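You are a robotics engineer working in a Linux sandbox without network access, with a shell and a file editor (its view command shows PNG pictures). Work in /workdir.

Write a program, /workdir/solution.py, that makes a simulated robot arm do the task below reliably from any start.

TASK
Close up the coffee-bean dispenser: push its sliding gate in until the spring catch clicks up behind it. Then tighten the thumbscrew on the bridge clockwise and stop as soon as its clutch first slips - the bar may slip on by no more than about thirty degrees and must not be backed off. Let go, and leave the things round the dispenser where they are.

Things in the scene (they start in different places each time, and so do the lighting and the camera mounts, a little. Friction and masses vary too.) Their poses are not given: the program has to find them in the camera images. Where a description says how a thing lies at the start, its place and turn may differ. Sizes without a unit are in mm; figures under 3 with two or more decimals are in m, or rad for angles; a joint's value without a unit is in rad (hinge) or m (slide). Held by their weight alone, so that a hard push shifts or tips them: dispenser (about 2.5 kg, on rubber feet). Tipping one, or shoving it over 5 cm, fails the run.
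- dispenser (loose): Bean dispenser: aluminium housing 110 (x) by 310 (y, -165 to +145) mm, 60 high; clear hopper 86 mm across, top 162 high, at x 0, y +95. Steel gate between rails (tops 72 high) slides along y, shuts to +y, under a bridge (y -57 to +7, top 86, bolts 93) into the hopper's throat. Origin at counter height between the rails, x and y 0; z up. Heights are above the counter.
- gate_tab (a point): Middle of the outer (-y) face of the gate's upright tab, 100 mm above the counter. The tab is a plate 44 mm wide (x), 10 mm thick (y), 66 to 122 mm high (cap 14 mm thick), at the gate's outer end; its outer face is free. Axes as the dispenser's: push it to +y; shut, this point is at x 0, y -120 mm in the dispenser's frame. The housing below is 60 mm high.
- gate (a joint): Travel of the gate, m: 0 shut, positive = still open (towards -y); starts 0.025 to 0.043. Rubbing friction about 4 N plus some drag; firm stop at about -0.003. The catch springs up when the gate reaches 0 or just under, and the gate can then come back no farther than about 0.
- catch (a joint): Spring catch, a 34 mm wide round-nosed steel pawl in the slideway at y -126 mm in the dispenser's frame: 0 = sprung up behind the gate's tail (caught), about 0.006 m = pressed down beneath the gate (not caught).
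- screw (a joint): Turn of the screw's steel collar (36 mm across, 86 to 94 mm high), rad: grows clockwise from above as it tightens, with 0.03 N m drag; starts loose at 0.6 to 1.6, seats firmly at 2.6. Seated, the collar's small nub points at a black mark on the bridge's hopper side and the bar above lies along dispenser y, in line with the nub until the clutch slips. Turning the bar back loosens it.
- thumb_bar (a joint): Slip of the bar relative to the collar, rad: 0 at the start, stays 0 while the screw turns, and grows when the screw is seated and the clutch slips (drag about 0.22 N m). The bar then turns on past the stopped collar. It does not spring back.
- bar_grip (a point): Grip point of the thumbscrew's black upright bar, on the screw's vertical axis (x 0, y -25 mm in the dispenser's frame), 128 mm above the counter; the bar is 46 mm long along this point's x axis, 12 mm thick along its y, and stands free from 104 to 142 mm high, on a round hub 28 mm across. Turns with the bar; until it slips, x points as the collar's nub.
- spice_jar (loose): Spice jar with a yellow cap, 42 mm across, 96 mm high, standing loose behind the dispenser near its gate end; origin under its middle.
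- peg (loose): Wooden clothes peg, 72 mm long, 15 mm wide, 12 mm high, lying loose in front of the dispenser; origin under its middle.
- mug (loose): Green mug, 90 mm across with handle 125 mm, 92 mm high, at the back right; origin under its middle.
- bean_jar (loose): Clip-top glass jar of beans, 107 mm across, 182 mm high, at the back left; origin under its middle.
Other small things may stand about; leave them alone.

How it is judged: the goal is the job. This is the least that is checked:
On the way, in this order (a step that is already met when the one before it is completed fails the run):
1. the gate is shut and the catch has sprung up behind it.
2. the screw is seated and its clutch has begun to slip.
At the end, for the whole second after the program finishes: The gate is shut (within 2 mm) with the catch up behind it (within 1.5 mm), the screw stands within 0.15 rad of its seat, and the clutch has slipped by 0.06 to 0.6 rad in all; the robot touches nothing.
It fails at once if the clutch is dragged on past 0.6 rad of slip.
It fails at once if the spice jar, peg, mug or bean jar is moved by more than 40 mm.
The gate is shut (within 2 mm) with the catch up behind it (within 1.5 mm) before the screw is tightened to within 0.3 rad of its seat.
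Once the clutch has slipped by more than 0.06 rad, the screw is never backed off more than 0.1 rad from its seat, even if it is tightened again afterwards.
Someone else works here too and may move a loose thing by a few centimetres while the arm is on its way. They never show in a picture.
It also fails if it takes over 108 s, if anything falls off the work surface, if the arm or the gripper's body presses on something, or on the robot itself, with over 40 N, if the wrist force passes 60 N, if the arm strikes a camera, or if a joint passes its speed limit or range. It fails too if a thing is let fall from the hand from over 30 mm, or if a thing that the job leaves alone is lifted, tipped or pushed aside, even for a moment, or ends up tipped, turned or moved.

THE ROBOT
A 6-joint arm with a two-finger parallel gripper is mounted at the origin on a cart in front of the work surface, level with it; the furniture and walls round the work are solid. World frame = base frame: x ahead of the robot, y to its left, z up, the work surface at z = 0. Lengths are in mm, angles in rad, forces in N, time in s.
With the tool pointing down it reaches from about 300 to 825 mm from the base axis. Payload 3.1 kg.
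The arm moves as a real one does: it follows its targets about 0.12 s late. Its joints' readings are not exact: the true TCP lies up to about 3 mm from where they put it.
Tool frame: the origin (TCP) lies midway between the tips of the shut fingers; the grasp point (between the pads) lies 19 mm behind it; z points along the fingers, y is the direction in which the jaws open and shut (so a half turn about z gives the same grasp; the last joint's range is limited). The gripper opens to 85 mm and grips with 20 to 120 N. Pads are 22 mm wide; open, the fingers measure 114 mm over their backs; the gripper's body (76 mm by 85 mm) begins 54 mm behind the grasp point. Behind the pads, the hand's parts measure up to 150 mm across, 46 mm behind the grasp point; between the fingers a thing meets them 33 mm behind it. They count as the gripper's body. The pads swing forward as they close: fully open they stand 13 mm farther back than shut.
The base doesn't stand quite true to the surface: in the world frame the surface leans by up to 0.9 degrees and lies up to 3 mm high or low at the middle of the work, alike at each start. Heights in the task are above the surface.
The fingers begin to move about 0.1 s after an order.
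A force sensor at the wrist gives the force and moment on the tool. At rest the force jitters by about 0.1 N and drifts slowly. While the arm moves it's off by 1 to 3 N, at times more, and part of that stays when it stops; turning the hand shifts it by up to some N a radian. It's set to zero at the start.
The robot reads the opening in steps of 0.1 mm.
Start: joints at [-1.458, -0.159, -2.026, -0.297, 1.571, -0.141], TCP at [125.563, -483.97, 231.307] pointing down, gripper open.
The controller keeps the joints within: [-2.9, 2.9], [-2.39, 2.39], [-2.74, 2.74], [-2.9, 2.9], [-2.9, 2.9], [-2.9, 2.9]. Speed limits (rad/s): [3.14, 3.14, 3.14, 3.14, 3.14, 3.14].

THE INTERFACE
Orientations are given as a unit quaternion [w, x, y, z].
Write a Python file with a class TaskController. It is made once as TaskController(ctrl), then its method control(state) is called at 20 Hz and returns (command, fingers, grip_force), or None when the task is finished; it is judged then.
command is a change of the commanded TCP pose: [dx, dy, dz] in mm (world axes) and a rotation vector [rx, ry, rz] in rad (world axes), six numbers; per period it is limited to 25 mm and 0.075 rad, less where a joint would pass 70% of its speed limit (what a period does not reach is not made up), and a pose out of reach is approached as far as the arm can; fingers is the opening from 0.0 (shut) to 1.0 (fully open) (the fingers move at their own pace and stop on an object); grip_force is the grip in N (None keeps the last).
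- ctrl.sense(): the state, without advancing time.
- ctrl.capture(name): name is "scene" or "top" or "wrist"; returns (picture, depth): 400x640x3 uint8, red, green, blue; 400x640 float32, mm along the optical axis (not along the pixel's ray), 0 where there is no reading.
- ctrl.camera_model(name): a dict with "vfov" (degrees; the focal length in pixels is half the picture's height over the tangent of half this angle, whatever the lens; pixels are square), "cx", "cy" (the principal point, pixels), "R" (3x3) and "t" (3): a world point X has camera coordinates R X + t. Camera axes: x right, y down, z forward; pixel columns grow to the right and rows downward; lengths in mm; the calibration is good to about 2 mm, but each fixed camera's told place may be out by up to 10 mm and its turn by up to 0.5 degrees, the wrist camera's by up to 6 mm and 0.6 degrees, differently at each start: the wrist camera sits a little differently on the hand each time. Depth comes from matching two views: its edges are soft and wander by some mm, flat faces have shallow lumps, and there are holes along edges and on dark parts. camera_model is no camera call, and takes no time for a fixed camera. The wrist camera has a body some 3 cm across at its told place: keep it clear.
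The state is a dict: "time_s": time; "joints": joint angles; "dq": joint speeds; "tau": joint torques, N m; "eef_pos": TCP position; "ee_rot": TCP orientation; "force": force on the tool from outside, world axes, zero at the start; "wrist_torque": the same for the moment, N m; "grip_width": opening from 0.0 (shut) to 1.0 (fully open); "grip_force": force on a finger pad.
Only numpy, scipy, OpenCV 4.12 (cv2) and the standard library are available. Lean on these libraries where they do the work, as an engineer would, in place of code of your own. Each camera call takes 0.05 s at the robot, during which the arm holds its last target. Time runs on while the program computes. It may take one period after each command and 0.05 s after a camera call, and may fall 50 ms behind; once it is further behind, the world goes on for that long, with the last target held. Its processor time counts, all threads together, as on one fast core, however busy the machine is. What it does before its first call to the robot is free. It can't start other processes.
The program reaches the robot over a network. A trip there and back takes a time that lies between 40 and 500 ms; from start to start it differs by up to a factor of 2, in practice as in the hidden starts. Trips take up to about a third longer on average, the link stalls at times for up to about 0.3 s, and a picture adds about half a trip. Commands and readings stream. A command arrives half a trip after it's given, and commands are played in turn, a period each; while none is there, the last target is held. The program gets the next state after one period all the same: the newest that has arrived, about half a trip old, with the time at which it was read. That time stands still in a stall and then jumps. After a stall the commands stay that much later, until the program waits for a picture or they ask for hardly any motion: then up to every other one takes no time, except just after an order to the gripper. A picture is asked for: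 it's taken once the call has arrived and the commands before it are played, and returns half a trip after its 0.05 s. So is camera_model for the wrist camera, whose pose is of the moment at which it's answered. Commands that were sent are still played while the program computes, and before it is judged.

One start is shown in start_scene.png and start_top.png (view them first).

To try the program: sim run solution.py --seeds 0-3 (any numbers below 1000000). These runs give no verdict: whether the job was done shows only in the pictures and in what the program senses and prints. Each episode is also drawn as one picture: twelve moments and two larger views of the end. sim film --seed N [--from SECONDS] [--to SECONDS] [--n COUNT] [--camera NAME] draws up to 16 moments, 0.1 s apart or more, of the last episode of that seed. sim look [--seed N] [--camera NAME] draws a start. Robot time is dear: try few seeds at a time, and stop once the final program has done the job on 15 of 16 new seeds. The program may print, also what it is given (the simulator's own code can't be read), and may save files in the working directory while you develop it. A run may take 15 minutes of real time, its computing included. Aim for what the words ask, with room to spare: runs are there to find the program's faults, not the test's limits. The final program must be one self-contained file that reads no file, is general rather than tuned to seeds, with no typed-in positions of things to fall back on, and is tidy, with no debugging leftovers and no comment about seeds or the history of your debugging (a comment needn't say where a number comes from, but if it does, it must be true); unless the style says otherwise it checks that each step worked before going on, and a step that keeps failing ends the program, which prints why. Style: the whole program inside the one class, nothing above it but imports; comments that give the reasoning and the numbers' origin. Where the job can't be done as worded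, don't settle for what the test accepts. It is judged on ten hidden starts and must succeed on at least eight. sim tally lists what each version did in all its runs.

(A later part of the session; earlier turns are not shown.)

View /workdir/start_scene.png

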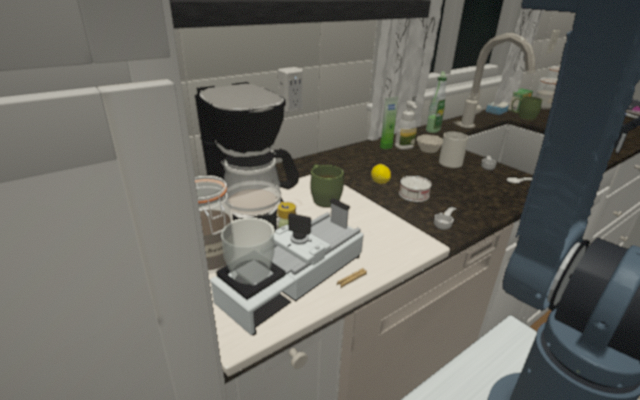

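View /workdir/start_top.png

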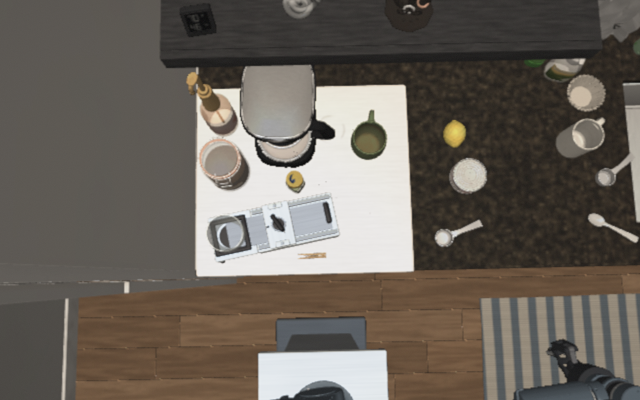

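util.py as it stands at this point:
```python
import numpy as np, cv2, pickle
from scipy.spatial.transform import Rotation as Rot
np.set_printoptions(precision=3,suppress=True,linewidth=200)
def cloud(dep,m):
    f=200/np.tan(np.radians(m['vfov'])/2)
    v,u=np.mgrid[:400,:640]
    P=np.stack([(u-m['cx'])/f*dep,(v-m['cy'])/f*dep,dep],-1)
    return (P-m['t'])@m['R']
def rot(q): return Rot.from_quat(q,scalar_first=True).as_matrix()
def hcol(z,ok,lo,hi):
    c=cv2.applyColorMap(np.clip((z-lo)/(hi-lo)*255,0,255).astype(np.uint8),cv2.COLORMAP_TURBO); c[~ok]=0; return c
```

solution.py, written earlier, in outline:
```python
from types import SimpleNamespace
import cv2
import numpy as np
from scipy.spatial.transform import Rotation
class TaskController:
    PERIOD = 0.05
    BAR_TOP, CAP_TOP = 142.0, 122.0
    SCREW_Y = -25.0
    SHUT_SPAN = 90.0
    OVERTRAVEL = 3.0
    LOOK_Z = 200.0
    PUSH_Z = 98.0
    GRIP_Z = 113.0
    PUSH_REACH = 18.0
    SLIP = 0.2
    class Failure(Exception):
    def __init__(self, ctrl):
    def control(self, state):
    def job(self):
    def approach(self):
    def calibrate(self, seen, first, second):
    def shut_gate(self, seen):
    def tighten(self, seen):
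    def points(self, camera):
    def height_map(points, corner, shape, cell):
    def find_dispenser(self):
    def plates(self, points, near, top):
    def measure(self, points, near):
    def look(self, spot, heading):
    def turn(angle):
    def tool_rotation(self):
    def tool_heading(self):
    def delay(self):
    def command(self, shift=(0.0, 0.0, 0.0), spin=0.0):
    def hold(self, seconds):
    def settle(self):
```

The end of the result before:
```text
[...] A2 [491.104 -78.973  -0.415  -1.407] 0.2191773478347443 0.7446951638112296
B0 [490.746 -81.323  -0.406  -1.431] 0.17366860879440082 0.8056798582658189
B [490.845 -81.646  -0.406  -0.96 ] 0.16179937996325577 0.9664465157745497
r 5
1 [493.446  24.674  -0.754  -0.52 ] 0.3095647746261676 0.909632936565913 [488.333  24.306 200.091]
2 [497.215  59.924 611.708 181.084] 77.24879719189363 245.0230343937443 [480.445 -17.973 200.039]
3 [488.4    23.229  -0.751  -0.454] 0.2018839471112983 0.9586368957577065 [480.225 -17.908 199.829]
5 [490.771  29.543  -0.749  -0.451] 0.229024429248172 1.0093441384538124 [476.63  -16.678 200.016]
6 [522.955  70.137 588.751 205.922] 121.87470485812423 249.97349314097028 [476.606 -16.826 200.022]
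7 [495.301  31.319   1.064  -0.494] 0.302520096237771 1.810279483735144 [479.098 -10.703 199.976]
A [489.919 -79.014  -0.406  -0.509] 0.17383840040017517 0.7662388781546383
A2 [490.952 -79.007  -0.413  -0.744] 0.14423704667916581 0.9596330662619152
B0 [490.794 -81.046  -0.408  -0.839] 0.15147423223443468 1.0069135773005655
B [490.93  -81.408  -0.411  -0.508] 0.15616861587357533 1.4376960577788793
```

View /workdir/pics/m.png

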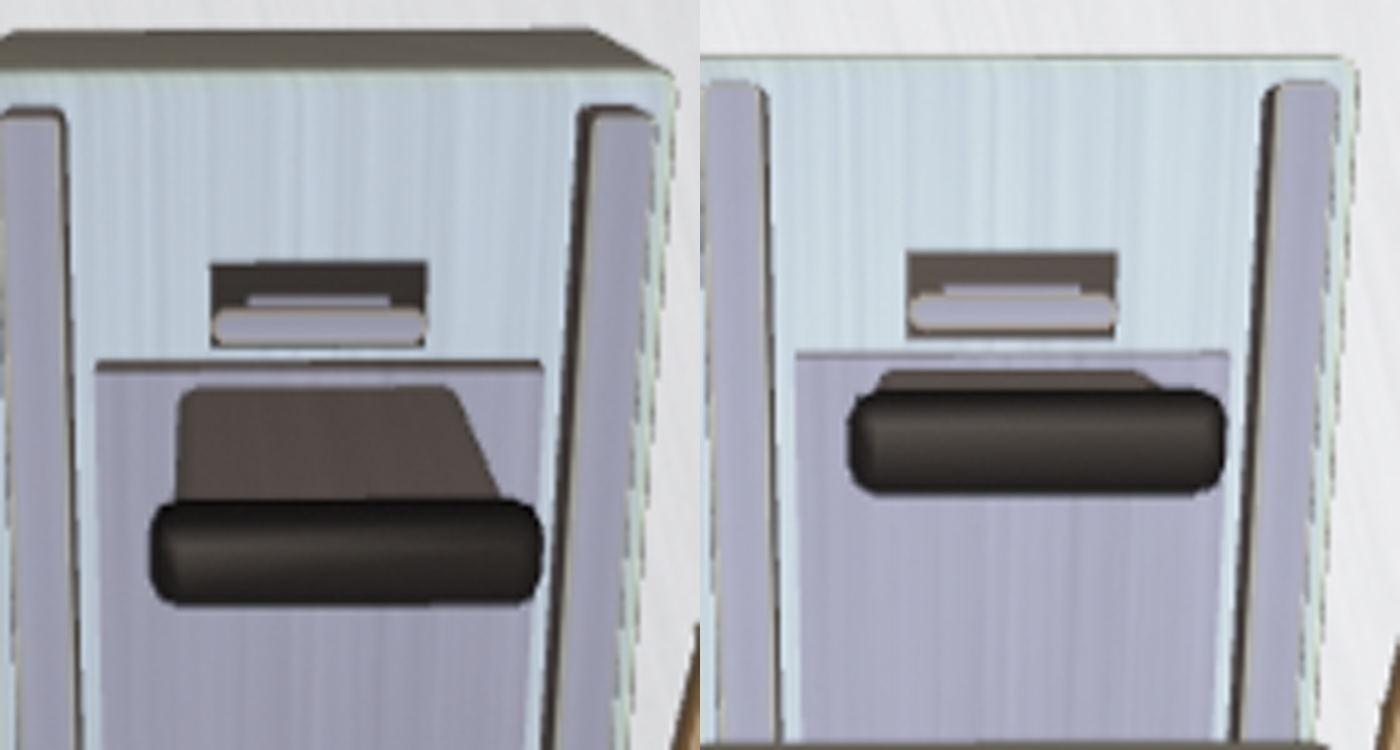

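```bash
cd /workdir; cat > solution.py <<'E'
from collections import deque
from itertools import product
from types import SimpleNamespace

import cv2
import numpy as np
from scipy.optimize import least_squares
from scipy.spatial.transform import Rotation


class TaskController:
    """Shuts the bean dispenser's gate, then tightens its thumbscrew until the clutch slips.

    The top camera finds the dispenser roughly; the wrist camera measures the screw's bar and the
    cap of the gate's tab. Both contact steps end by feel (the catch's click, the clutch's torque),
    are bounded by the measured geometry, and are checked in a picture afterwards.

    Each step is a generator that yields one command a period. The tool always points down, so its
    pose is a place and a heading (of its x axis, anticlockwise from above). "Yaw" is the heading
    of the dispenser's x axis. Units: mm, rad, N, N m, s.
    """

    PERIOD = 0.05
    TRIES = 3

    # The dispenser, from the task's description.
    BAR_TOP = 142.0
    CAP_TOP = 122.0
    SCREW_Y = -25.0
    SHUT_SPAN = 90.0     # screw (y -25) to the middle of the shut tab (y -115)
    CATCH_SPAN = 101.0   # screw to the catch (y -126)
    GATE_RUB = 4.0
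    SLIP_TORQUE = 0.14   # between the screw's drag (0.03) and the clutch's (0.22)

    # TCP heights above the counter.
    SURVEY_Z = 200.0     # bar and tab both in view, fingers well above the hopper (162)
    CENTRE_Z = 175.0     # a closer view of the bar, still above the hopper
    PUSH_Z = 96.0        # pads on the middle of the tab (100), far above the catch
    GRIP_Z = 113.0       # pads on the top 29 mm of the bar, tips 9 mm above its hub

    PUSH_REACH = 16.0    # TCP to the tab's middle at contact: half a pad (11) + half the tab (5)
    PAST_CLICK = 1.0     # frees the catch; at the stop, 3 mm on, the whole dispenser would slide
    SLIP = 0.18          # 10 degrees: surely slipping, yet a third of what is allowed
    GRIP_FORCE = 25.0    # the clutch needs 0.22 N m / 22 mm of pad = 10 N
    AJAR = 0.55          # 47 mm: 17 mm each side of the bar, finger backs clear of the hopper
    CAMERA_LIMIT = 10.0  # the wrist camera may be out by 6 mm and 0.6 degrees (2 mm at 200 mm)

    class Failure(Exception):
        """A step did not work and cannot safely be tried again."""

    def __init__(self, ctrl):
        self.ctrl = ctrl
        self.state = None
        self.recent = deque(maxlen=3)     # the last distinct states
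        self.stale = 0                    # periods since a new state arrived
        self.delay = None                 # from giving a command to reading its effect
        self.target = self.heading = None  # commanded pose
        self.fingers = 1.0
        self.floor = 0.0                  # world z of the counter under the dispenser
        self.camera_error = np.zeros(2)   # the wrist camera's sideways error, at heading 0
        self.steps = self.job()

    def control(self, state):
        if self.state is None or state["time_s"] > self.state["time_s"]:
            self.recent.append(state)
            self.stale = 0
        else:
            self.stale += 1
        self.state = state
        return next(self.steps, None)

    # ---------------------------------------------------------------- the job

    def job(self):
        try:
            screw, yaw = self.find_dispenser()
            self.measure_delay()
            yield from self.approach(screw, yaw)
            seen = yield from self.shut_gate(screw, yaw)
            unloaded = yield from self.grip_bar(seen)
            yield from self.tighten(seen.yaw - np.pi / 2, unloaded)
            yield from self.let_go()
            yield from self.check_result(seen)
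        except self.Failure as why:
            print("Stopped:", why)
            if self.target is not None:
                yield from self.let_go()

    def approach(self, screw, yaw):
        """Travel to above the screw, higher than the bean jar (182), the tallest loose thing."""
        yield self.take_pose()
        yield from self.move(self.above(screw, 230), yaw, speed=300)
        # The very first reading is some mm off the controller's target; a settled one is not.
        yield from self.settle(0.7)
        yield self.take_pose()

    def shut_gate(self, screw, yaw):
        """Push the gate until a picture shows it caught; returns that picture's measurements."""
        shoved = 0.0
        for _ in range(self.TRIES):
            before = yield from self.locate(screw, yaw)
            pushed = yield from self.push_gate(before)
            # From 45 mm short of the screw the camera, 66 mm off the tool's axis, sees the catch.
            seen = yield from self.survey(before.screw - 45 * before.inward, before.yaw - np.pi / 2)
            # The catch rises 6 mm, of which the soft-edged depth shows about 5.
            if seen.gate < 2 and self.catch_height(seen) > 3.5:
                return seen
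            screw, yaw = seen.screw, seen.yaw
            if pushed:
                shoved += np.linalg.norm(screw - before.screw)
            if shoved > 10:
                raise self.Failure("the dispenser slides instead of its gate")
        raise self.Failure(f"the catch is not up; the gate is {seen.gate:.1f} mm open")

    def push_gate(self, seen):
        """Push the tab with the edges of the shut pads; False if it was not where it was seen."""
        inward = np.r_[seen.inward, 0]
        touch = self.above(seen.cap, self.PUSH_Z) - self.PUSH_REACH * inward
        shut = touch + seen.gate * inward
        start = touch - 12 * inward
        self.fingers = 0.0
        yield from self.move(self.above(start, self.BAR_TOP + 15), seen.yaw - np.pi / 2)
        if not (yield from self.descend(start)):
            return False
        unloaded = self.reading("force")
        rubs = []

        def gap():
            return (shut - self.reading("eef_pos")) @ inward

        def push():
            return (unloaded - self.reading("force")) @ inward

        def amiss():
            """The tab is met 6 mm early, is missing 8 mm late, or resists far too much."""
            if gap() < seen.gate - 8:
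                rubs.append(push())
                return not 0.25 * self.GATE_RUB < push() < 4 * self.GATE_RUB
            return gap() > seen.gate + 6 and push() > 0.8 * self.GATE_RUB

        # Briskly to 4 mm from shut, just before the catch's round nose begins to rise.
        pushed = yield from self.move(shut - 4 * inward, speed=20, abort=amiss)
        yield from self.settle()
        if pushed:
            rub = np.median(rubs) if rubs else self.GATE_RUB
            yield from self.creep_past_click(inward, gap, push, rub)
        yield from self.move(self.target - 8 * inward, speed=40)
        return pushed

    def creep_past_click(self, inward, gap, push, rub):
        """The rising catch helps the gate on, so the push dips; it is back once the catch is up."""
        goal = -2 * self.PAST_CLICK  # by sight alone, in case no click is felt
        touched, dipped = False, False
        step = inward * 0.6 * self.PERIOD / self.delay  # only 0.6 mm is ever under way unseen
        start = self.target
        while gap() > goal + 0.6 and push() < rub + 3 and (self.target - start) @ inward < 9:
            touched |= push() > 0.6 * rub
            dipped |= touched and push() < 0.5 * rub
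            if dipped and push() > 0.6 * rub and gap() < 2.5:
                goal = gap() - self.PAST_CLICK
                break
            yield self.command() if self.stalled() else self.command(step)
        yield from self.settle()
        if gap() - goal > 0.15 and push() < rub + 3:
            yield from self.move(self.target + min(gap() - goal, 1.0) * inward, speed=2)
            yield from self.settle()

    def grip_bar(self, seen):
        """Grip the bar on the screw's axis; returns the wrist's force and torque before contact."""
        seat = seen.yaw - np.pi / 2  # the heading of a tool that holds the seated bar
        for _ in range(self.TRIES):
            # Views at the turn's last and first heading show where the tool itself pivots.
            first = yield from self.find_bar(seen.screw, seat, self.CENTRE_Z)
            start = seat + (first.heading - seat) % np.pi
            if not 0.7 < start - seat < 2.3:  # the screw starts 1.0 to 2.0 from its seat
                raise self.Failure("the bar does not stand as that of a loose screw")
            second = yield from self.find_bar(seen.screw, start, self.CENTRE_Z)
            change = self.calibrate(second.middle - first.middle, seat, start, limit=3.0)
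            if change is not None:
                axis = second.middle - self.turn(start) @ change
                self.fingers = self.AJAR
                yield from self.move(self.above(axis, self.CENTRE_Z - 10))
                if (yield from self.descend(self.above(axis, self.GRIP_Z))):
                    unloaded = self.reading("force"), self.reading("wrist_torque")
                    if (yield from self.close_on_bar(unloaded[0])):
                        return unloaded
                yield from self.let_go()
            seen = yield from self.locate(second.middle, seen.yaw)
        raise self.Failure("could not grip the thumbscrew's bar")

    def close_on_bar(self, unloaded):
        """Close slowly, giving up if one finger pushes alone: about 10 N tilts the dispenser."""
        for self.fingers in np.linspace(self.AJAR, 0.0, 36):
            if np.linalg.norm((self.reading("force") - unloaded)[:2]) > 8 and not self.holding():
                return False
            yield self.command()
        yield from self.settle()
        return self.holding()

    def holding(self):
        """Whether the jaws (85 mm when open) stand at the bar's thickness of 12 mm."""
        return abs(85 * self.state["grip_width"] - 12) < 4

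    def tighten(self, seat, unloaded):
        """Turn clockwise, never back, until SLIP past where the torque rose to the clutch's."""
        centre, onset = self.target, None
        goal = seat - 0.35  # even with no torque felt, the slip stays under 30 degrees (0.52)
        while self.heading > goal + 1e-6:
            force = self.reading("force") - unloaded[0]
            torque = (self.reading("wrist_torque") - unloaded[1])[2]
            if onset is None and torque > self.SLIP_TORQUE:
                onset = self.tool_heading()
                goal = max(goal, onset - self.SLIP)
                if onset > seat + 0.25:
                    raise self.Failure("the screw binds before its seat")
            if not self.holding() or np.linalg.norm(force) > 35:
                raise self.Failure("the grip on the bar was lost or overloaded")
            # Near the seat, or under load, no more than 0.08 rad is under way unseen.
            careful = self.heading < seat + 0.1 or np.linalg.norm(force[:2]) > 5
            rate = min(0.08 / self.delay, 0.2) if careful else 0.35
            spin = -min(rate * self.PERIOD, self.heading - goal)
            shift = np.clip(self.target + self.give(force), centre - 5, centre + 5) - self.target
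            yield self.command() if self.stalled() else self.command(shift, spin)
        yield from self.settle()
        if onset is None:
            raise self.Failure("the bar turned past the seat but the clutch was not felt")

    def give(self, force):
        """A period's shift that eases a force of over 1 N, so that the tool finds the screw's axis.

        The arm resists with roughly 10 N/mm sideways and more vertically. The gains (mm/N) shed
        about half of the force per delay, which keeps the delayed loop from ringing.
        """
        excess = force - np.clip(force, -1, 1)
        return excess * [0.05, 0.05, 0.015] * self.PERIOD / self.delay

    def let_go(self):
        self.fingers = max(self.fingers, self.AJAR)
        yield from self.settle(0.6)
        yield from self.rise(self.CENTRE_Z)

    def check_result(self, seen):
        seen = yield from self.survey(self.target[:2], seen.yaw)
        slip = (seen.yaw - seen.bar) % np.pi - np.pi / 2
        if seen.gate > 2 or not 0.06 < slip < 0.52:
            raise self.Failure(f"it ended with the gate at {seen.gate:.1f} mm, slip {slip:.2f} rad")
        print(f"Done: gate caught at {seen.gate:.1f} mm, clutch slipped {slip:.2f} rad.")

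    # ---------------------------------------------------------------- looking

    def locate(self, screw, yaw):
        """Survey the dispenser, and take out the camera's error by a view a quarter turn on."""
        for _ in range(self.TRIES):
            seen = yield from self.survey(screw, yaw)
            bar = yield from self.find_bar(seen.screw, seen.yaw - np.pi / 2, self.SURVEY_Z)
            change = self.calibrate(bar.middle - seen.screw, yaw, self.heading, self.CAMERA_LIMIT)
            if change is not None:
                seen.screw = seen.screw - self.turn(yaw) @ change
                seen.cap = seen.cap - self.turn(yaw) @ change
                return seen
            screw, yaw = bar.middle, seen.yaw
        raise self.Failure("the dispenser does not stay in place")

    def calibrate(self, apparent_shift, first_heading, second_heading, limit):
        """The camera's error turns with the hand, so a fixed point seems to shift between headings.

        Adopts and returns the change of error that explains the shift; returns None if that change
        is over the limit, for then it is the dispenser that has moved.
        """
        swing = self.turn(second_heading) - self.turn(first_heading)
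        change = np.linalg.solve(swing, apparent_shift)
        if np.linalg.norm(change) > limit:
            return None
        self.camera_error += change
        return change

    def survey(self, spot, heading):
        seen = yield from self.look(spot, heading, self.SURVEY_Z, self.measure_dispenser)
        self.floor = seen.floor
        return seen

    def find_bar(self, spot, heading, height):
        return (yield from self.look(spot, heading, height, self.measure_bar))

    def look(self, spot, heading, height, measure):
        """Measure in a wrist picture from above the spot, rising for a wider view if that fails."""
        yield from self.rise(self.BAR_TOP + 15)
        self.fingers = 1.0
        for attempt in range(self.TRIES):
            yield from self.move(self.above(spot, height + 30 * attempt), heading)
            yield from self.hold(0.7)
            found = measure(self.take_view("wrist"), spot)
            if found:
                return found
        raise self.Failure("the wrist camera does not find the thumbscrew or the gate's tab")

    def take_view(self, camera):
        """A grey picture, its camera, and its depth as world points."""
        picture, depth = self.ctrl.capture(camera)
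        model = self.ctrl.camera_model(camera)
        rotation, offset = np.array(model["R"]), np.array(model["t"])
        if camera == "wrist":
            offset += rotation[:, :2] @ self.turn(self.heading) @ self.camera_error
        focal = depth.shape[0] / 2 / np.tan(np.radians(model["vfov"]) / 2)
        centre = np.array([model["cx"], model["cy"]])
        row, col = np.nonzero(depth)
        rays = np.c_[(np.c_[col, row] - centre) / focal, np.ones(len(row))]
        return SimpleNamespace(
            grey=cv2.cvtColor(picture, cv2.COLOR_RGB2GRAY), rotation=rotation, offset=offset,
            focal=focal, centre=centre, points=(rays * depth[row, col, None] - offset) @ rotation)

    # ---------------------------------------------------------------- measuring

    def find_dispenser(self):
        """Rough screw position and yaw: match the dispenser's heights to the top camera's."""
        cell, half, corner = 4.0, 48, np.array([100.0, -700.0])  # the map covers the arm's reach
        grid = np.moveaxis(np.mgrid[-half:half + 1, -half:half + 1], 0, -1) * cell
        for _ in range(self.TRIES):
            points = self.take_view("top").points
            heights = np.minimum(self.height_map(points, corner, (225, 350), cell), 170)
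            fits = []
            for yaw in np.radians(np.arange(-60, 61, 4)):  # the hopper is to the robot's left
                x, y = np.moveaxis(grid @ self.turn(yaw), -1, 0)
                shape = np.zeros(x.shape, np.float32)
                shape[(abs(x) < 55) & (abs(y + 10) < 155)] = 66  # housing, gate and rails
                shape[(abs(x) < 55) & (abs(y + 25) < 32)] = 88   # bridge
                shape[abs(np.hypot(x, y - 95) - 38) < 6] = 120   # hopper wall, blurred
                mask = ((abs(x) < 72) & (abs(y + 10) < 172)).astype(np.float32)  # 17 mm of counter
                misfit = cv2.matchTemplate(heights, shape, cv2.TM_SQDIFF, mask=mask) / mask.sum()
                least, _, place, _ = cv2.minMaxLoc(misfit)
                fits.append((least, yaw, place[::-1]))
            least, yaw, place = min(fits)
            if least < 35 ** 2:  # the dispenser fits to about 20 mm rms, bare counter to 65
                origin = corner + (np.array(place) + half) * cell
                return origin + self.turn(yaw) @ [0, self.SCREW_Y], yaw
        raise self.Failure("the top camera does not find the dispenser")

    def measure_dispenser(self, view, near):
        """The line from the tab's cap to the bar gives the dispenser's yaw and the gate's travel."""
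        bars, caps = (self.plates(view, near, top) for top in (self.BAR_TOP, self.CAP_TOP))
        for bar, cap in product(bars, caps):
            bar = self.fit_outline(view, bar, bar.floor)
            span = np.linalg.norm(bar.middle - cap.middle)
            gate = span - self.SHUT_SPAN
            if -8 < gate < 50 and abs(bar.floor - cap.floor) < 7:  # it travels from -3 to 43
                inward = (bar.middle - cap.middle) / span
                return SimpleNamespace(
                    screw=bar.middle, cap=cap.middle, inward=inward, gate=gate, floor=bar.floor,
                    yaw=np.arctan2(-inward[0], inward[1]), bar=bar.heading, points=view.points)
        return None

    def measure_bar(self, view, near):
        """One counter height serves all these slanted views, so its error acts as the camera's."""
        bars = self.plates(view, near, self.BAR_TOP)
        bar = min(bars, key=lambda plate: np.linalg.norm(plate.middle - near), default=None)
        return bar and self.fit_outline(view, bar, self.floor)

    def plates(self, view, near, top):
        """Free-standing tops of about 45 by 13 mm (the bar's, the cap's) at the given height."""
        corner = near - 200
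        points = view.points[abs(view.points[:, 2] - top) < 30]
        heights = self.height_map(points, corner, (400, 400), 1.0)
        mask = (heights > top - 14).astype(np.uint8)
        mask = cv2.morphologyEx(mask, cv2.MORPH_CLOSE, np.ones((5, 5)))  # holes on dark parts
        mask = cv2.morphologyEx(mask, cv2.MORPH_OPEN, np.ones((3, 3)))   # stray points
        count, labels = cv2.connectedComponents(mask)
        found = []
        for label in range(1, count):
            blob = labels == label
            level = np.percentile(heights[blob], 70)
            hull = cv2.convexHull(np.argwhere(blob & (heights > level - 5)).astype(np.float32))
            thickness, length = sorted(cv2.minAreaRect(hull)[1])
            if abs(level - top) < 13 and 7 < thickness < 20 and 38 < length < 54:
                m = cv2.moments(hull)
                found.append(SimpleNamespace(
                    middle=corner + np.array([m["m10"], m["m01"]]) / m["m00"], floor=level - top,
                    heading=np.arctan2(2 * m["mu11"], m["mu20"] - m["mu02"]) / 2))
        return found

    def fit_outline(self, view, bar, floor):
        """Refine the bar's pose on its black outline, which is sharper than the depth's edges.

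        Model and picture are compared by how far the outline reaches in each of 48 directions.
        The model is the hub's two rims and a ball in each rounded corner of the bar.
        """
        angles = np.linspace(0, 2 * np.pi, 48, endpoint=False)
        directions = np.c_[np.cos(angles), np.sin(angles)]
        r = 4.5  # corner radius, fitted to wrist pictures
        balls = list(product((r - 23, 23 - r), (r - 6, 6 - r), (104 + r, self.BAR_TOP - r)))
        rims = [(14 * x, 14 * y, z) for x, y in directions for z in (94, 104)]
        model, radii = np.array(balls + rims), np.r_[[r] * len(balls), [0] * len(rims)]

        def reach(pose):
            """pose: x, y, heading, and the pixels by which blur and threshold swell the outline."""
            world = Rotation.from_euler("z", pose[2]).apply(model) + [pose[0], pose[1], floor]
            local = world @ view.rotation.T + view.offset
            scale = view.focal / local[:, 2:]
            pixels = local[:, :2] * scale + view.centre
            return (pixels @ directions.T + radii[:, None] * scale).max(axis=0) + pose[3]

        guess = np.r_[bar.middle, bar.heading, 0]
        bound = reach(guess) + 6  # pixels, some 3 mm
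        right, bottom, left, top = (bound[::12] * [1, 1, -1, -1]).astype(int).clip(0)
        window = view.grey[top:bottom, left:right]
        threshold, _ = cv2.threshold(window, 0, 1, cv2.THRESH_OTSU)
        disc = cv2.getStructuringElement(cv2.MORPH_ELLIPSE, (9, 9))  # wipes out the black mark
        dark = cv2.morphologyEx((view.grey <= threshold).astype(np.uint8), cv2.MORPH_OPEN, disc)
        reaches = (np.argwhere(dark[top:bottom, left:right])[:, ::-1] + [left, top]) @ directions.T
        reaches = reaches[np.all(reaches < bound, axis=1)]
        if len(reaches) == 0:
            return bar
        outline = reaches.max(axis=0)
        fit = least_squares(lambda pose: reach(pose) - outline, guess, loss="cauchy", f_scale=0.7)
        if np.median(abs(fit.fun)) > 0.7 or abs(fit.x[3]) > 3:  # a clean outline fits to 0.3 pixels
            return bar
        return SimpleNamespace(middle=fit.x[:2], heading=fit.x[2], floor=bar.floor)

    def catch_height(self, seen):
        """How far the catch stands above the bare slideway 12 to 28 mm behind it."""
        x, y = ((seen.points[:, :2] - seen.screw) @ self.turn(seen.yaw) + [0, self.CATCH_SPAN]).T
        z = seen.points[:, 2] - seen.floor
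        strip = (abs(x) < 12) & (abs(z - 63) < 15)
        catch, slideway = z[strip & (abs(y) < 2)], z[strip & (abs(y + 20) < 8)]
        if min(len(catch), len(slideway)) < 10:
            return 0.0
        return np.percentile(catch, 75) - np.median(slideway)

    @staticmethod
    def height_map(points, corner, shape, cell):
        """The highest point in each cell of a grid over world x and y, one-cell gaps filled."""
        index = np.round((points[:, :2] - corner) / cell).astype(int)
        inside = np.all((index >= 0) & (index < shape), axis=1)
        heights = np.zeros(shape)
        np.maximum.at(heights, tuple(index[inside].T), points[inside, 2])
        return cv2.morphologyEx(heights.astype(np.float32), cv2.MORPH_CLOSE, np.ones((3, 3)))

    # ---------------------------------------------------------------- sensing

    def reading(self, name):
        """The median of the last three readings, which drops single spikes."""
        return np.median([state[name] for state in self.recent], axis=0)

    def tool_rotation(self):
        return Rotation.from_quat(self.state["ee_rot"], scalar_first=True)

    def tool_heading(self):
        x_axis = self.tool_rotation().apply([1, 0, 0])
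        return np.arctan2(x_axis[1], x_axis[0])

    def stalled(self):
        """One repeated state is jitter; more is a stall, in which contact moves must wait."""
        return self.stale > 1

    def measure_delay(self):
        """Asking for the wrist camera's pose takes a round trip; arm and filter add about 0.2 s."""
        times = []
        for _ in range(4):
            self.ctrl.camera_model("wrist")
            times.append(self.ctrl.sense()["time_s"])
        self.delay = np.median(np.diff(times)) + 0.2

    # ---------------------------------------------------------------- moving

    @staticmethod
    def turn(angle):
        return Rotation.from_euler("z", angle).as_matrix()[:2, :2]

    def above(self, spot, height):
        return np.r_[spot[:2], self.floor + height]

    def take_pose(self):
        """Count the commanded pose from the present reading; the command points the tool down."""
        self.target, self.heading = np.array(self.state["eef_pos"]), self.tool_heading()
        level = Rotation.from_euler("xz", [np.pi, self.heading]) * self.tool_rotation().inv()
        return np.r_[0, 0, 0, level.as_rotvec()], self.fingers, self.GRIP_FORCE

    def command(self, shift=(0.0, 0.0, 0.0), spin=0.0):
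        self.target = self.target + shift
        self.heading += spin
        return np.r_[shift, 0, 0, spin], self.fingers, self.GRIP_FORCE

    def hold(self, seconds):
        for _ in range(round(seconds / self.PERIOD)):
            yield self.command()

    def settle(self, seconds=0.4):
        """Wait for a state read this long after the last command was played."""
        yield self.command()
        self.ctrl.camera_model("wrist")  # answered only once the commands before it are played
        played = self.ctrl.sense()["time_s"]
        while self.state["time_s"] < played + seconds or self.recent[0]["time_s"] < played:
            yield self.command()

    def move(self, place, heading=None, speed=150.0, abort=None):
        """A straight move with a sine speed profile; False if abort() cut it short.

        The peak speeds (1.3 rad/s in heading) are far under the controller's limits, so no part
        of a command is dropped and the commanded pose stays known.
        """
        shift = place - self.target
        spin = 0.0 if heading is None else heading - self.heading
        seconds = np.pi / 2 * max(np.linalg.norm(shift) / speed, abs(spin) / 1.3, 0.3)
        phase = np.linspace(0, np.pi, int(seconds / self.PERIOD) + 2)
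        for share in -np.diff(np.cos(phase)) / 2:
            if abort and abort():
                return False
            yield self.command(shift * share, spin * share)
        return True

    def rise(self, height):
        """Go straight up, if the TCP is below this height."""
        if self.target[2] < self.floor + height:
            yield from self.move(self.above(self.target, height))

    def descend(self, place):
        """Go down slowly; False if the fingers land on something (6 N, twice the sensor's error)."""
        yield from self.settle(0.2)
        unloaded = self.reading("force")[2]

        def landed():
            return self.reading("force")[2] - unloaded > 6

        if not (yield from self.move(place, speed=45, abort=landed)):
            return False
        yield from self.settle()
        return not landed()
E
cat > wrap.txt <<'E'


import pickle, time, os
_Base = TaskController
class _Rec:
    def __init__(s, c): s.c=c; s.pics=[]; s.pend=None
    def sense(s): return s.c.sense()
    def capture(s, n):
        s.pend=s.c.capture(n); return s.pend
    def camera_model(s, n):
        m=s.c.camera_model(n)
        if s.pend is not None: s.pics.append((n,s.pend,m,s.c.sense())); s.pend=None
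        return m
class TaskController(_Base):
    def __init__(s, c):
        np.set_printoptions(precision=2,suppress=True)
        super().__init__(_Rec(c)); s.log=[]; s.creep=[]
    def p(s,*a): print('[%.1f]'%s.state['time_s'],*a)
    def find_dispenser(s):
        r=super().find_dispenser(); s.p('top',r[0],round(r[1],3)); return r
    def measure_dispenser(s,*a):
        r=super().measure_dispenser(*a)
        s.p(r and 'screw %s yaw %.3f bar %.3f gate %.1f floor %.1f'%(r.screw,r.yaw,r.bar,r.gate,r.floor)); return r
    def measure_bar(s,*a):
        r=super().measure_bar(*a)
        if not r: s.p('NO BAR')
        return r
    def fit_outline(s,v,b,f):
        r=super().fit_outline(v,b,f)
        if r is b: s.p('OUTLINE REJECTED')
        return r
    def calibrate(s,*a,**k):
        r=super().calibrate(*a,**k); s.p('calib',r); return r
    def catch_height(s,*a):
        r=super().catch_height(*a); s.p('catch %.1f'%r); return r
    def creep_past_click(s,inward,gap,push,rub):
        for c in super().creep_past_click(inward,gap,push,rub):
            s.creep.append((gap(),push())); yield c
        a=np.array(s.creep); s.p('rub %.1f dip %s end %s max %.1f'%(rub,a[a[:,1].argmin()],a[-1],a[:,1].max()))
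    def tighten(s,seat,un):
        L=[]; t0=s.target
        for c in super().tighten(seat,un):
            L.append(np.r_[s.reading('force')-un[0],(s.state['wrist_torque']-un[1])[2],s.tool_heading()]); yield c
        L=np.array(L); i=np.argmax(L[:,3]>.14)
        s.p('turn maxF',abs(L[:,:3]).max(0),'gave',s.target-t0,'Mz pre %.3f slip %.3f onset-seat %.3f slip %.3f'%(L[:i-4,3].max(),np.median(L[i:,3]),L[i,4]-seat,L[i,4]-L[-1,4]))
    def control(s, st):
        r=super().control(st)
        s.log.append((st,None if s.target is None else s.target.copy(),s.heading,s.fingers))
        if r is None:
            s.ctrl.capture('top'); s.ctrl.camera_model('top')
            n='data/r_%d.pkl'%(time.time()*1000%1e9); print(n,'delay %.2f'%s.delay)
            pickle.dump(dict(log=s.log,pics=s.ctrl.pics,creep=s.creep),open(n,'wb'))
        return r
E
cat solution.py wrap.txt > dev.py; sim run dev.py --seeds 0-2
```

```text
seed 0: ran (56.66 s, 0.18 s of it while the program computed)
  peaks (forces smoothed over 0.04 s; joint_speed as a share of its limit): {'wrist_N': 6.83, 'joint_speed': 0.41}
  printed:
    [0.0] top [471.45  28.51] -0.349
    [7.7] screw [463.24  31.8 ] yaw -0.281 bar -0.534 gate 24.5 floor -0.0
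    [11.2] calib [-4.57 -0.64]
    [26.7] rub 5.0 dip [ 1.23 -0.26] end [0.31 3.99] max 4.8
    [29.3] screw [467.26  29.2 ] yaw -0.293 bar -0.534 gate 0.4 floor -0.2
    [29.3] catch 5.6
    [35.1] calib [0.2  0.26]
    [49.1] turn maxF [2.35 1.33 3.69] gave [0.15 0.   0.06] Mz pre 0.036 slip 0.216 onset-seat -0.012 slip 0.188
    [53.6] screw [467.79  31.19] yaw -0.308 bar 1.092 gate -0.3 floor 0.4
    Done: gate caught at -0.3 mm, clutch slipped 0.17 rad.
    data/r_216980366.pkl delay 0.54
seed 1: ran (54.69 s, 0.16 s of it while the program computed)
  peaks (forces smoothed over 0.04 s; joint_speed as a share of its limit): {'wrist_N': 7.65, 'joint_speed': 0.41}
  printed:
    [0.0] top [483.48 -40.76] 0.14
    [6.9] screw [486.11 -45.1 ] yaw 0.201 bar 0.135 gate 38.3 floor -0.5
    [10.1] calib [-3.73  5.18]
    [26.1] rub 5.3 dip [0.79 0.12] end [-0.97  4.05] max 5.1
    [28.8] screw [489.19 -49.17] yaw 0.208 bar 0.155 gate 0.3 floor -1.6
    [28.8] catch 6.0
    [34.0] calib [-0.15 -0.02]
    [47.7] turn maxF [2.83 1.13 5.36] gave [0.29 0.   0.1 ] Mz pre 0.046 slip 0.217 onset-seat -0.016 slip 0.195
    [52.2] screw [490.5  -49.79] yaw 0.210 bar 1.579 gate -1.2 floor -0.6
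    Done: gate caught at -1.2 mm, clutch slipped 0.20 rad.
    data/r_216978691.pkl delay 0.47
seed 2: ran (58.8 s, 0.17 s of it while the program computed)
  peaks (forces smoothed over 0.04 s; joint_speed as a share of its limit): {'wrist_N': 10.17, 'joint_speed': 0.41}
  printed:
    [0.0] top [500.  39.] 0.0
    [8.1] screw [488.66  41.31] yaw -0.023 bar -0.494 gate 30.6 floor -2.5
    [11.9] calib [-5.84 -0.56]
    [28.9] rub 4.9 dip [0.84 0.46] end [-0.65  4.17] max 5.3
    [31.7] screw [494.25  41.64] yaw -0.038 bar -0.492 gate -0.5 floor -3.0
    [31.7] catch 5.6
    [37.0] calib [-0.12  0.01]
    [50.9] turn maxF [4.52 1.36 9.13] gave [-1.09 -0.02  0.46] Mz pre 0.045 slip 0.225 onset-seat 0.003 slip 0.182
    [55.5] screw [494.71  41.89] yaw -0.035 bar 1.359 gate -1.4 floor -2.4
    Done: gate caught at -1.4 mm, clutch slipped 0.18 rad.
    data/r_216983875.pkl delay 0.61
seed 0 drawn, picture: /workdir/pics/film_6_0.png
seed 1 drawn, picture: /workdir/pics/film_6_1.png
seed 2 drawn, picture: /workdir/pics/film_6_2.png
3 run
```

```bash
cd /workdir; cat > gap.py <<'E'
from util import *
import sys
from solution import TaskController as T
class C:
    def capture(s,n): return s.p[1]
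    def camera_model(s,n): return s.p[2]
out=[]
for fn in sys.argv[1:]:
    d=pickle.load(open(fn,'rb'));c=C();t=T(c);t.heading=0
    for p in d['pics']:
        if p[0]!='wrist': continue
        c.p=p;v=t.take_view('wrist');s=t.measure_dispenser(v,p[3]['eef_pos'][:2])
        if s and s.gate<5: break
    y,x=np.mgrid[-138:-108:.1,-22:22:.1]
    W=np.dstack([np.dstack([x,y+25])@t.turn(s.yaw).T+s.screw,x*0+66+s.floor+1.2])@v.rotation.T+v.offset
    uv=(W[...,:2]/W[...,2:]*v.focal+v.centre).astype(np.float32)
    im=cv2.remap(p[1][0][...,::-1].copy(),uv,None,cv2.INTER_CUBIC)
    for k in range(0,300,10): cv2.line(im,(0,k),(8,k),(0,0,255))
    pl=np.full((200,440,3),255,np.uint8)
    for g in range(-3,7): cv2.line(pl,(int((6-g)*45),0),(int((6-g)*45),200),(200,200,200) if g else (0,0,0))
    if d.get('creep'):
        a=np.array(d['creep']);cv2.polylines(pl,[np.c_[(6-a[:,0])*45,180-a[:,1]*20].astype(np.int32)],False,(200,0,0))
    cv2.putText(pl,fn[-10:-4],(5,15),0,.5,(0,0,0));out.append(np.vstack([im,pl]))
out+=[out[0]*0]*(-len(out)%4)
cv2.imwrite('pics/g.png',np.vstack([np.hstack(out[i:i+4]) for i in range(0,len(out),4)]))
E
python3 gap.py data/r_216225594.pkl data/r_216980366.pkl data/r_216978691.pkl data/r_216983875.pkl; python3 plot.py data/r_216983875.pkl
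```

View /workdir/pics/g.png

View /workdir/pics/p.png

View /workdir/pics/film_6_2.png

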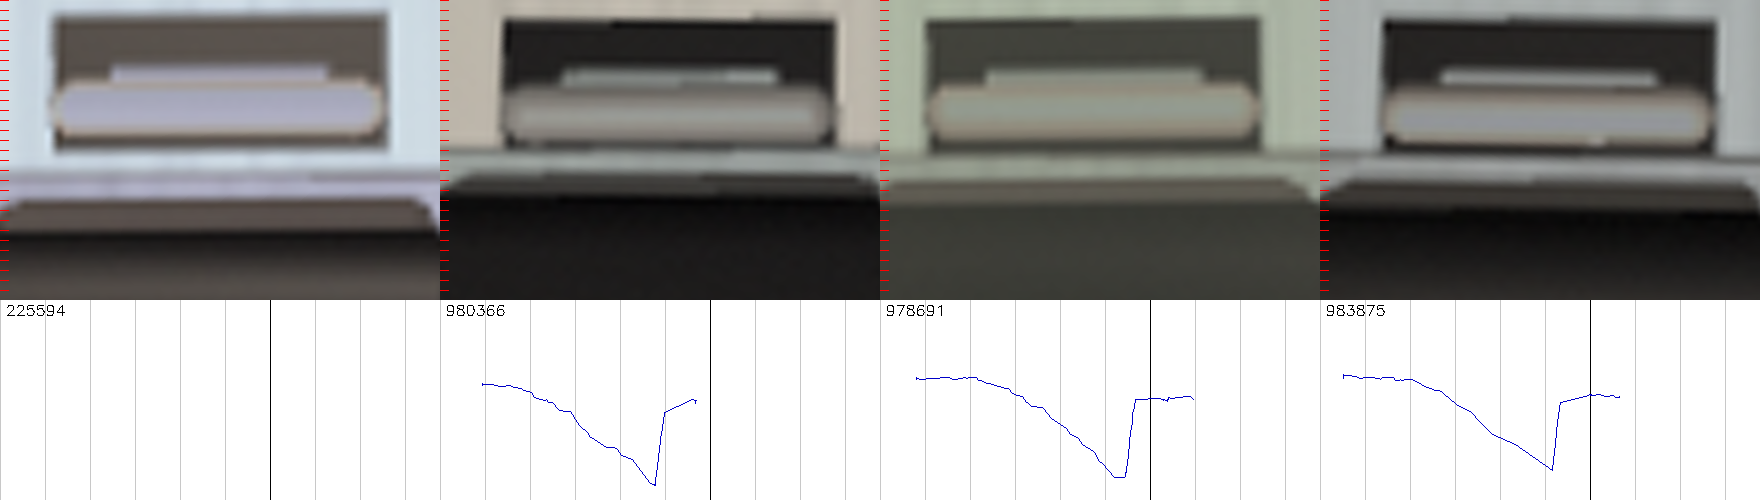

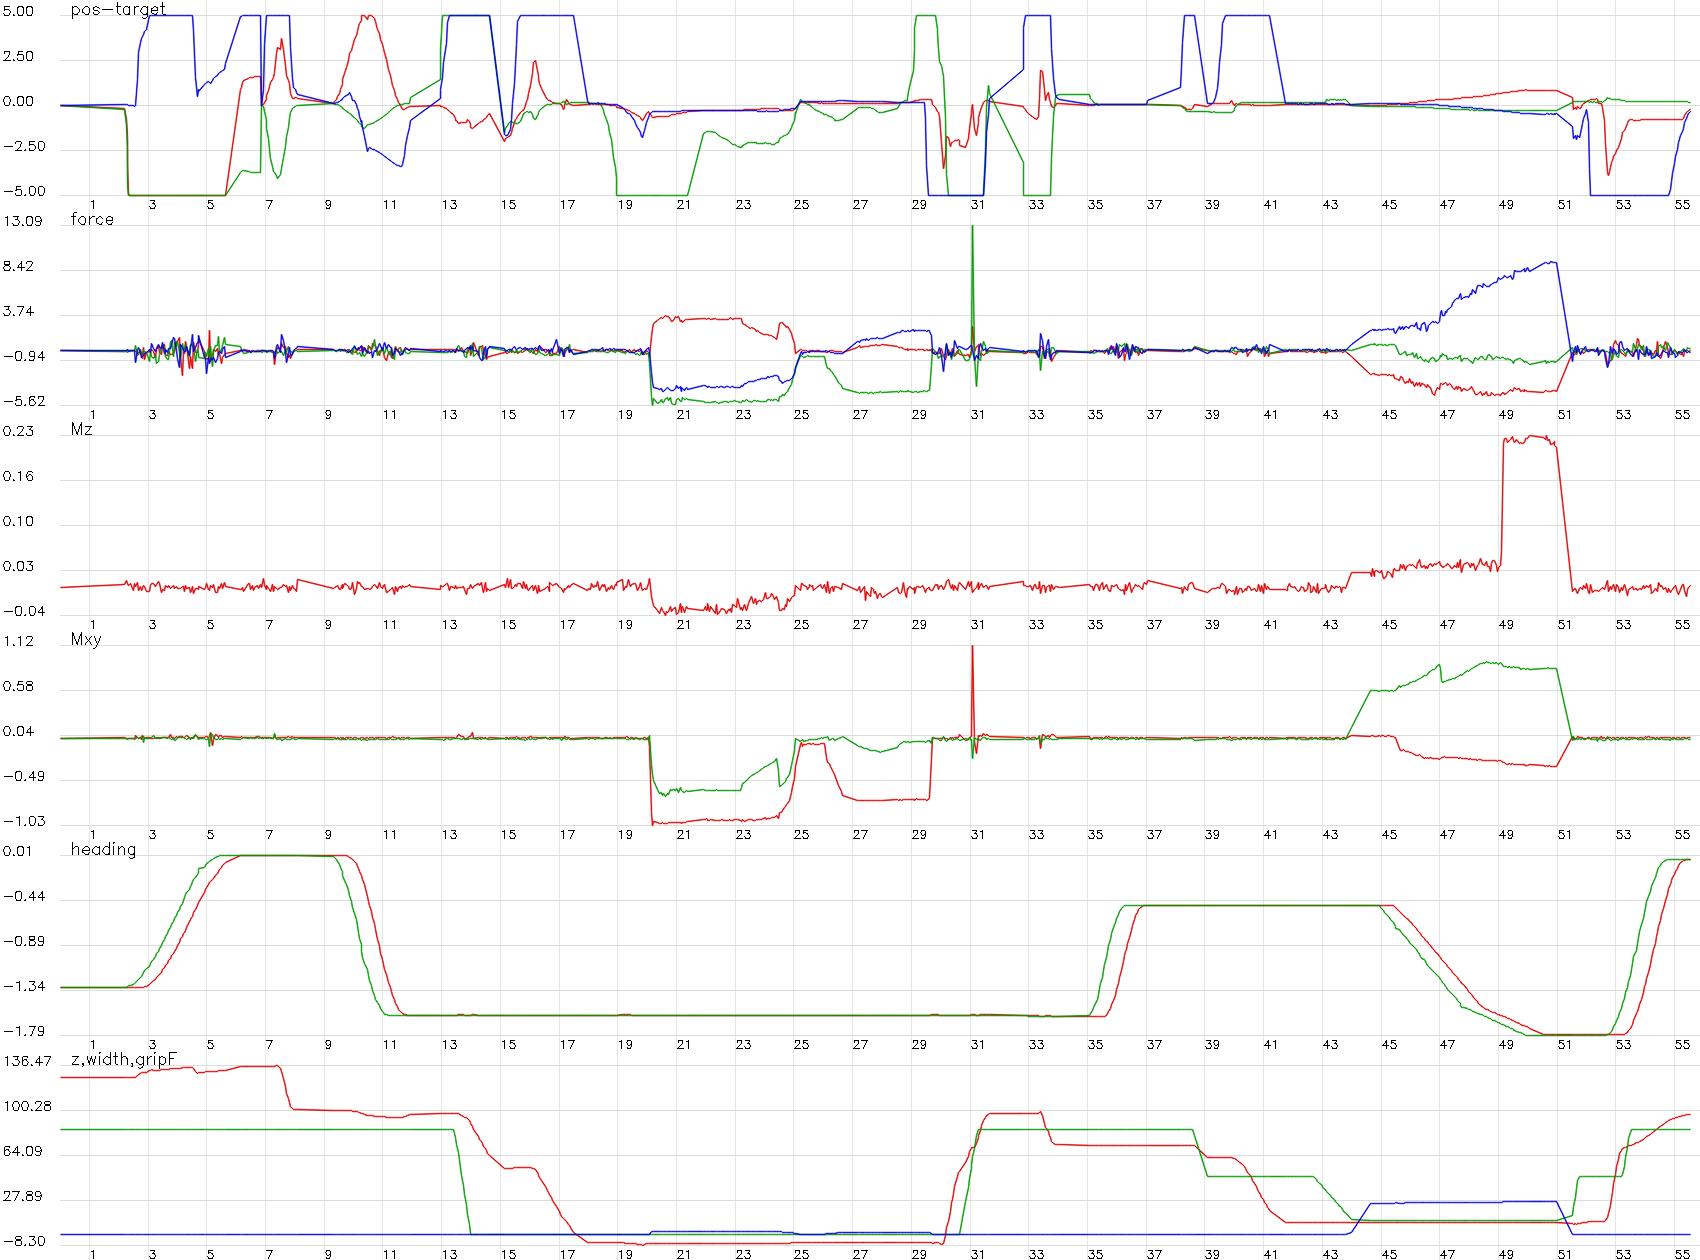

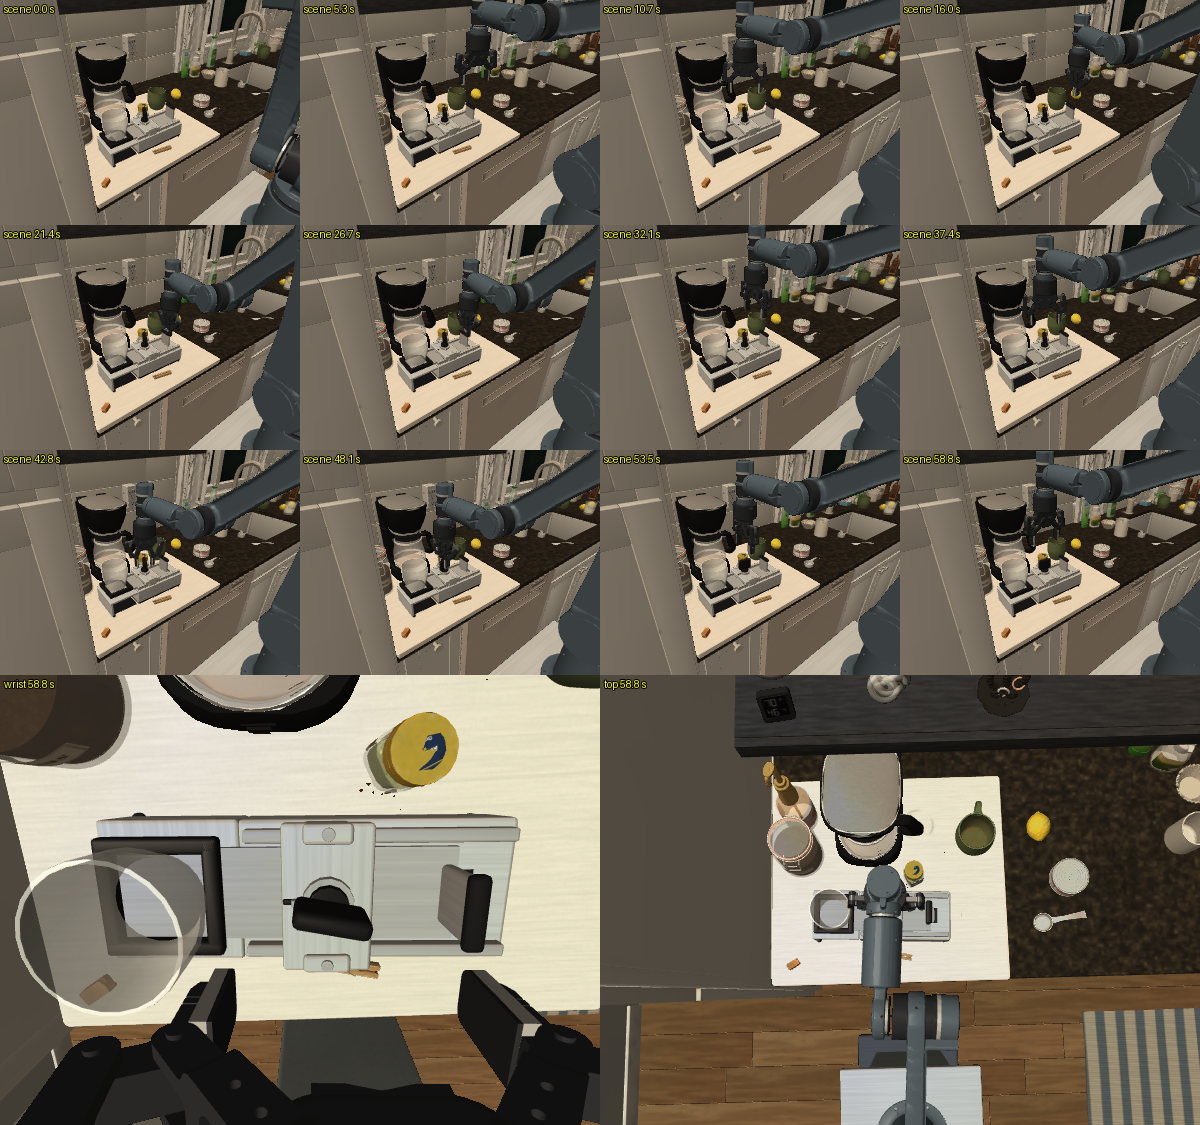

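```bash
cd /workdir; python3 -c "
from util import *
for fn,a,b in (('216983875',30.6,31.6),('216225594',40.5,41.1)):
  d=pickle.load(open('data/r_%s.pkl'%fn,'rb'))
  for st,tg,h,f in d['log']:
    if a<st['time_s']<b: print('%.2f'%st['time_s'],st['eef_pos'].round(1),st['dq'][:2].round(2),st['force'].round(1),st['wrist_torque'].round(2),round(st['grip_width'],2))
  print()
"
```

```text
30.61 [491.1 -70.8 149.8] [-0.   -0.09] [-0.1  0.1  0.4] [ 0.02 -0.01  0.01] 0.0
30.63 [491.2 -70.8 151. ] [ 0.   -0.07] [-0.3  0.2  0.5] [ 0.05 -0.02  0.01] 0.0
30.63 [491.2 -70.8 151. ] [ 0.   -0.07] [-0.3  0.2  0.5] [ 0.05 -0.02  0.01] 0.0
30.63 [491.2 -70.8 151. ] [ 0.   -0.07] [-0.3  0.2  0.5] [ 0.05 -0.02  0.01] 0.0
30.63 [491.2 -70.8 151. ] [ 0.   -0.07] [-0.3  0.2  0.5] [ 0.05 -0.02  0.01] 0.0
30.86 [491.1 -64.9 158.2] [ 0.16 -0.12] [-0.5 -1.   0.1] [-0.02 -0.   -0.  ] 0.32
30.93 [491.6 -57.9 163. ] [ 0.21 -0.15] [-0.4 -1.   0.2] [-0.01 -0.01  0.01] 0.45
30.98 [492.2 -52.5 166.6] [ 0.22 -0.13] [-0.7 -0.8  0.5] [0.01 0.01 0.  ] 0.54
31.03 [493.  -47.4 169.4] [ 0.2  -0.06] [ 0.  -0.2  0.6] [ 0.02 -0.02  0.01] 0.62
31.05 [493.1 -45.8 169.8] [ 0.2  -0.04] [ 0.6 -0.   0.5] [ 0.03 -0.01  0.  ] 0.65
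31.10 [493.5 -40.7 170.2] [ 0.03 -0.  ] [ 2.5 13.1  0.1] [ 1.12 -0.23 -0.01] 0.74
31.15 [492.2 -43.9 170.1] [-0.07 -0.05] [-0.  -0.6 -1. ] [-0.03  0.01 -0.  ] 0.82
31.23 [491.8 -42.6 173.6] [ 0.28 -0.13] [ 0.5 -3.7 -0.5] [-0.17 -0.01 -0.  ] 0.94
31.27 [492.5 -34.9 177.8] [ 0.3  -0.14] [ 0.5 -0.3 -0.8] [ 0.03 -0.    0.01] 1.0
31.30 [492.8 -31.3 180. ] [ 0.29 -0.14] [ 0.7 -0.7  0.1] [ 0.02 -0.02 -0.  ] 1.0
31.35 [493.2 -24.4 183.9] [ 0.27 -0.12] [-0.5 -1.   0.7] [ 0.03 -0.02  0.  ] 1.0
31.40 [493.3 -18.  187.5] [ 0.25 -0.1 ] [-0.2 -0.1  0.5] [ 0.02 -0.    0.01] 1.0
31.48 [493.6  -9.  192. ] [ 0.14 -0.08] [-0.5  1.  -0. ] [ 0.06  0.01 -0.  ] 1.0
31.52 [493.7  -5.6 194.3] [ 0.11 -0.06] [-0.2  0.5  0.2] [0.04 0.01 0.  ] 1.0
31.57 [493.8  -3.3 196. ] [ 0.07 -0.04] [-0.2 -0.2 -0.1] [ 0.05 -0.01  0.  ] 1.0

40.53 [476.6 -16.8 200. ] [-0. -0.] [-0.2 -0.3  0.1] [-0.    0.01  0.01] 1.0
40.58 [476.6 -16.8 200. ] [0. 0.] [-0.2 -0.4  0. ] [-0.01  0.01  0.01] 1.0
40.65 [476.6 -16.8 200. ] [-0. -0.] [-0.2 -0.3  0.1] [-0.01  0.01  0.02] 1.0
40.71 [476.6 -16.8 200. ] [ 0. -0.] [-0.2 -0.3  0. ] [-0.01  0.01  0.01] 1.0
40.76 [476.7 -16.8 199.7] [0.   0.03] [ 0.3 -0.5  0.9] [-0.   -0.    0.01] 0.95
40.81 [476.9 -16.5 198.5] [0.03 0.09] [-0.5 -0.6  0.3] [-0.02  0.03  0.02] 0.87
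40.86 [478.2 -15.9 197.5] [0.05 0.12] [-0.2 -1.   0.7] [-0.02  0.01  0.01] 0.79
40.91 [479.9 -15.  195.8] [0.14 0.17] [-0.9 -4.7  0.6] [-0.36  0.06  0.02] 0.7
40.96 [482.   -9.6 193.5] [0.25 0.2 ] [ 0.5 -0.4  0.3] [0.02 0.03 0.01] 0.62
40.98 [483.2  -6.9 192.3] [0.24 0.21] [ 1.2 -0.8  0.3] [0.01 0.   0.  ] 0.57
41.03 [485.5  -1.5 189.5] [0.24 0.23] [-0.4 -1.3  0.2] [-0.03  0.01  0.02] 0.55
```

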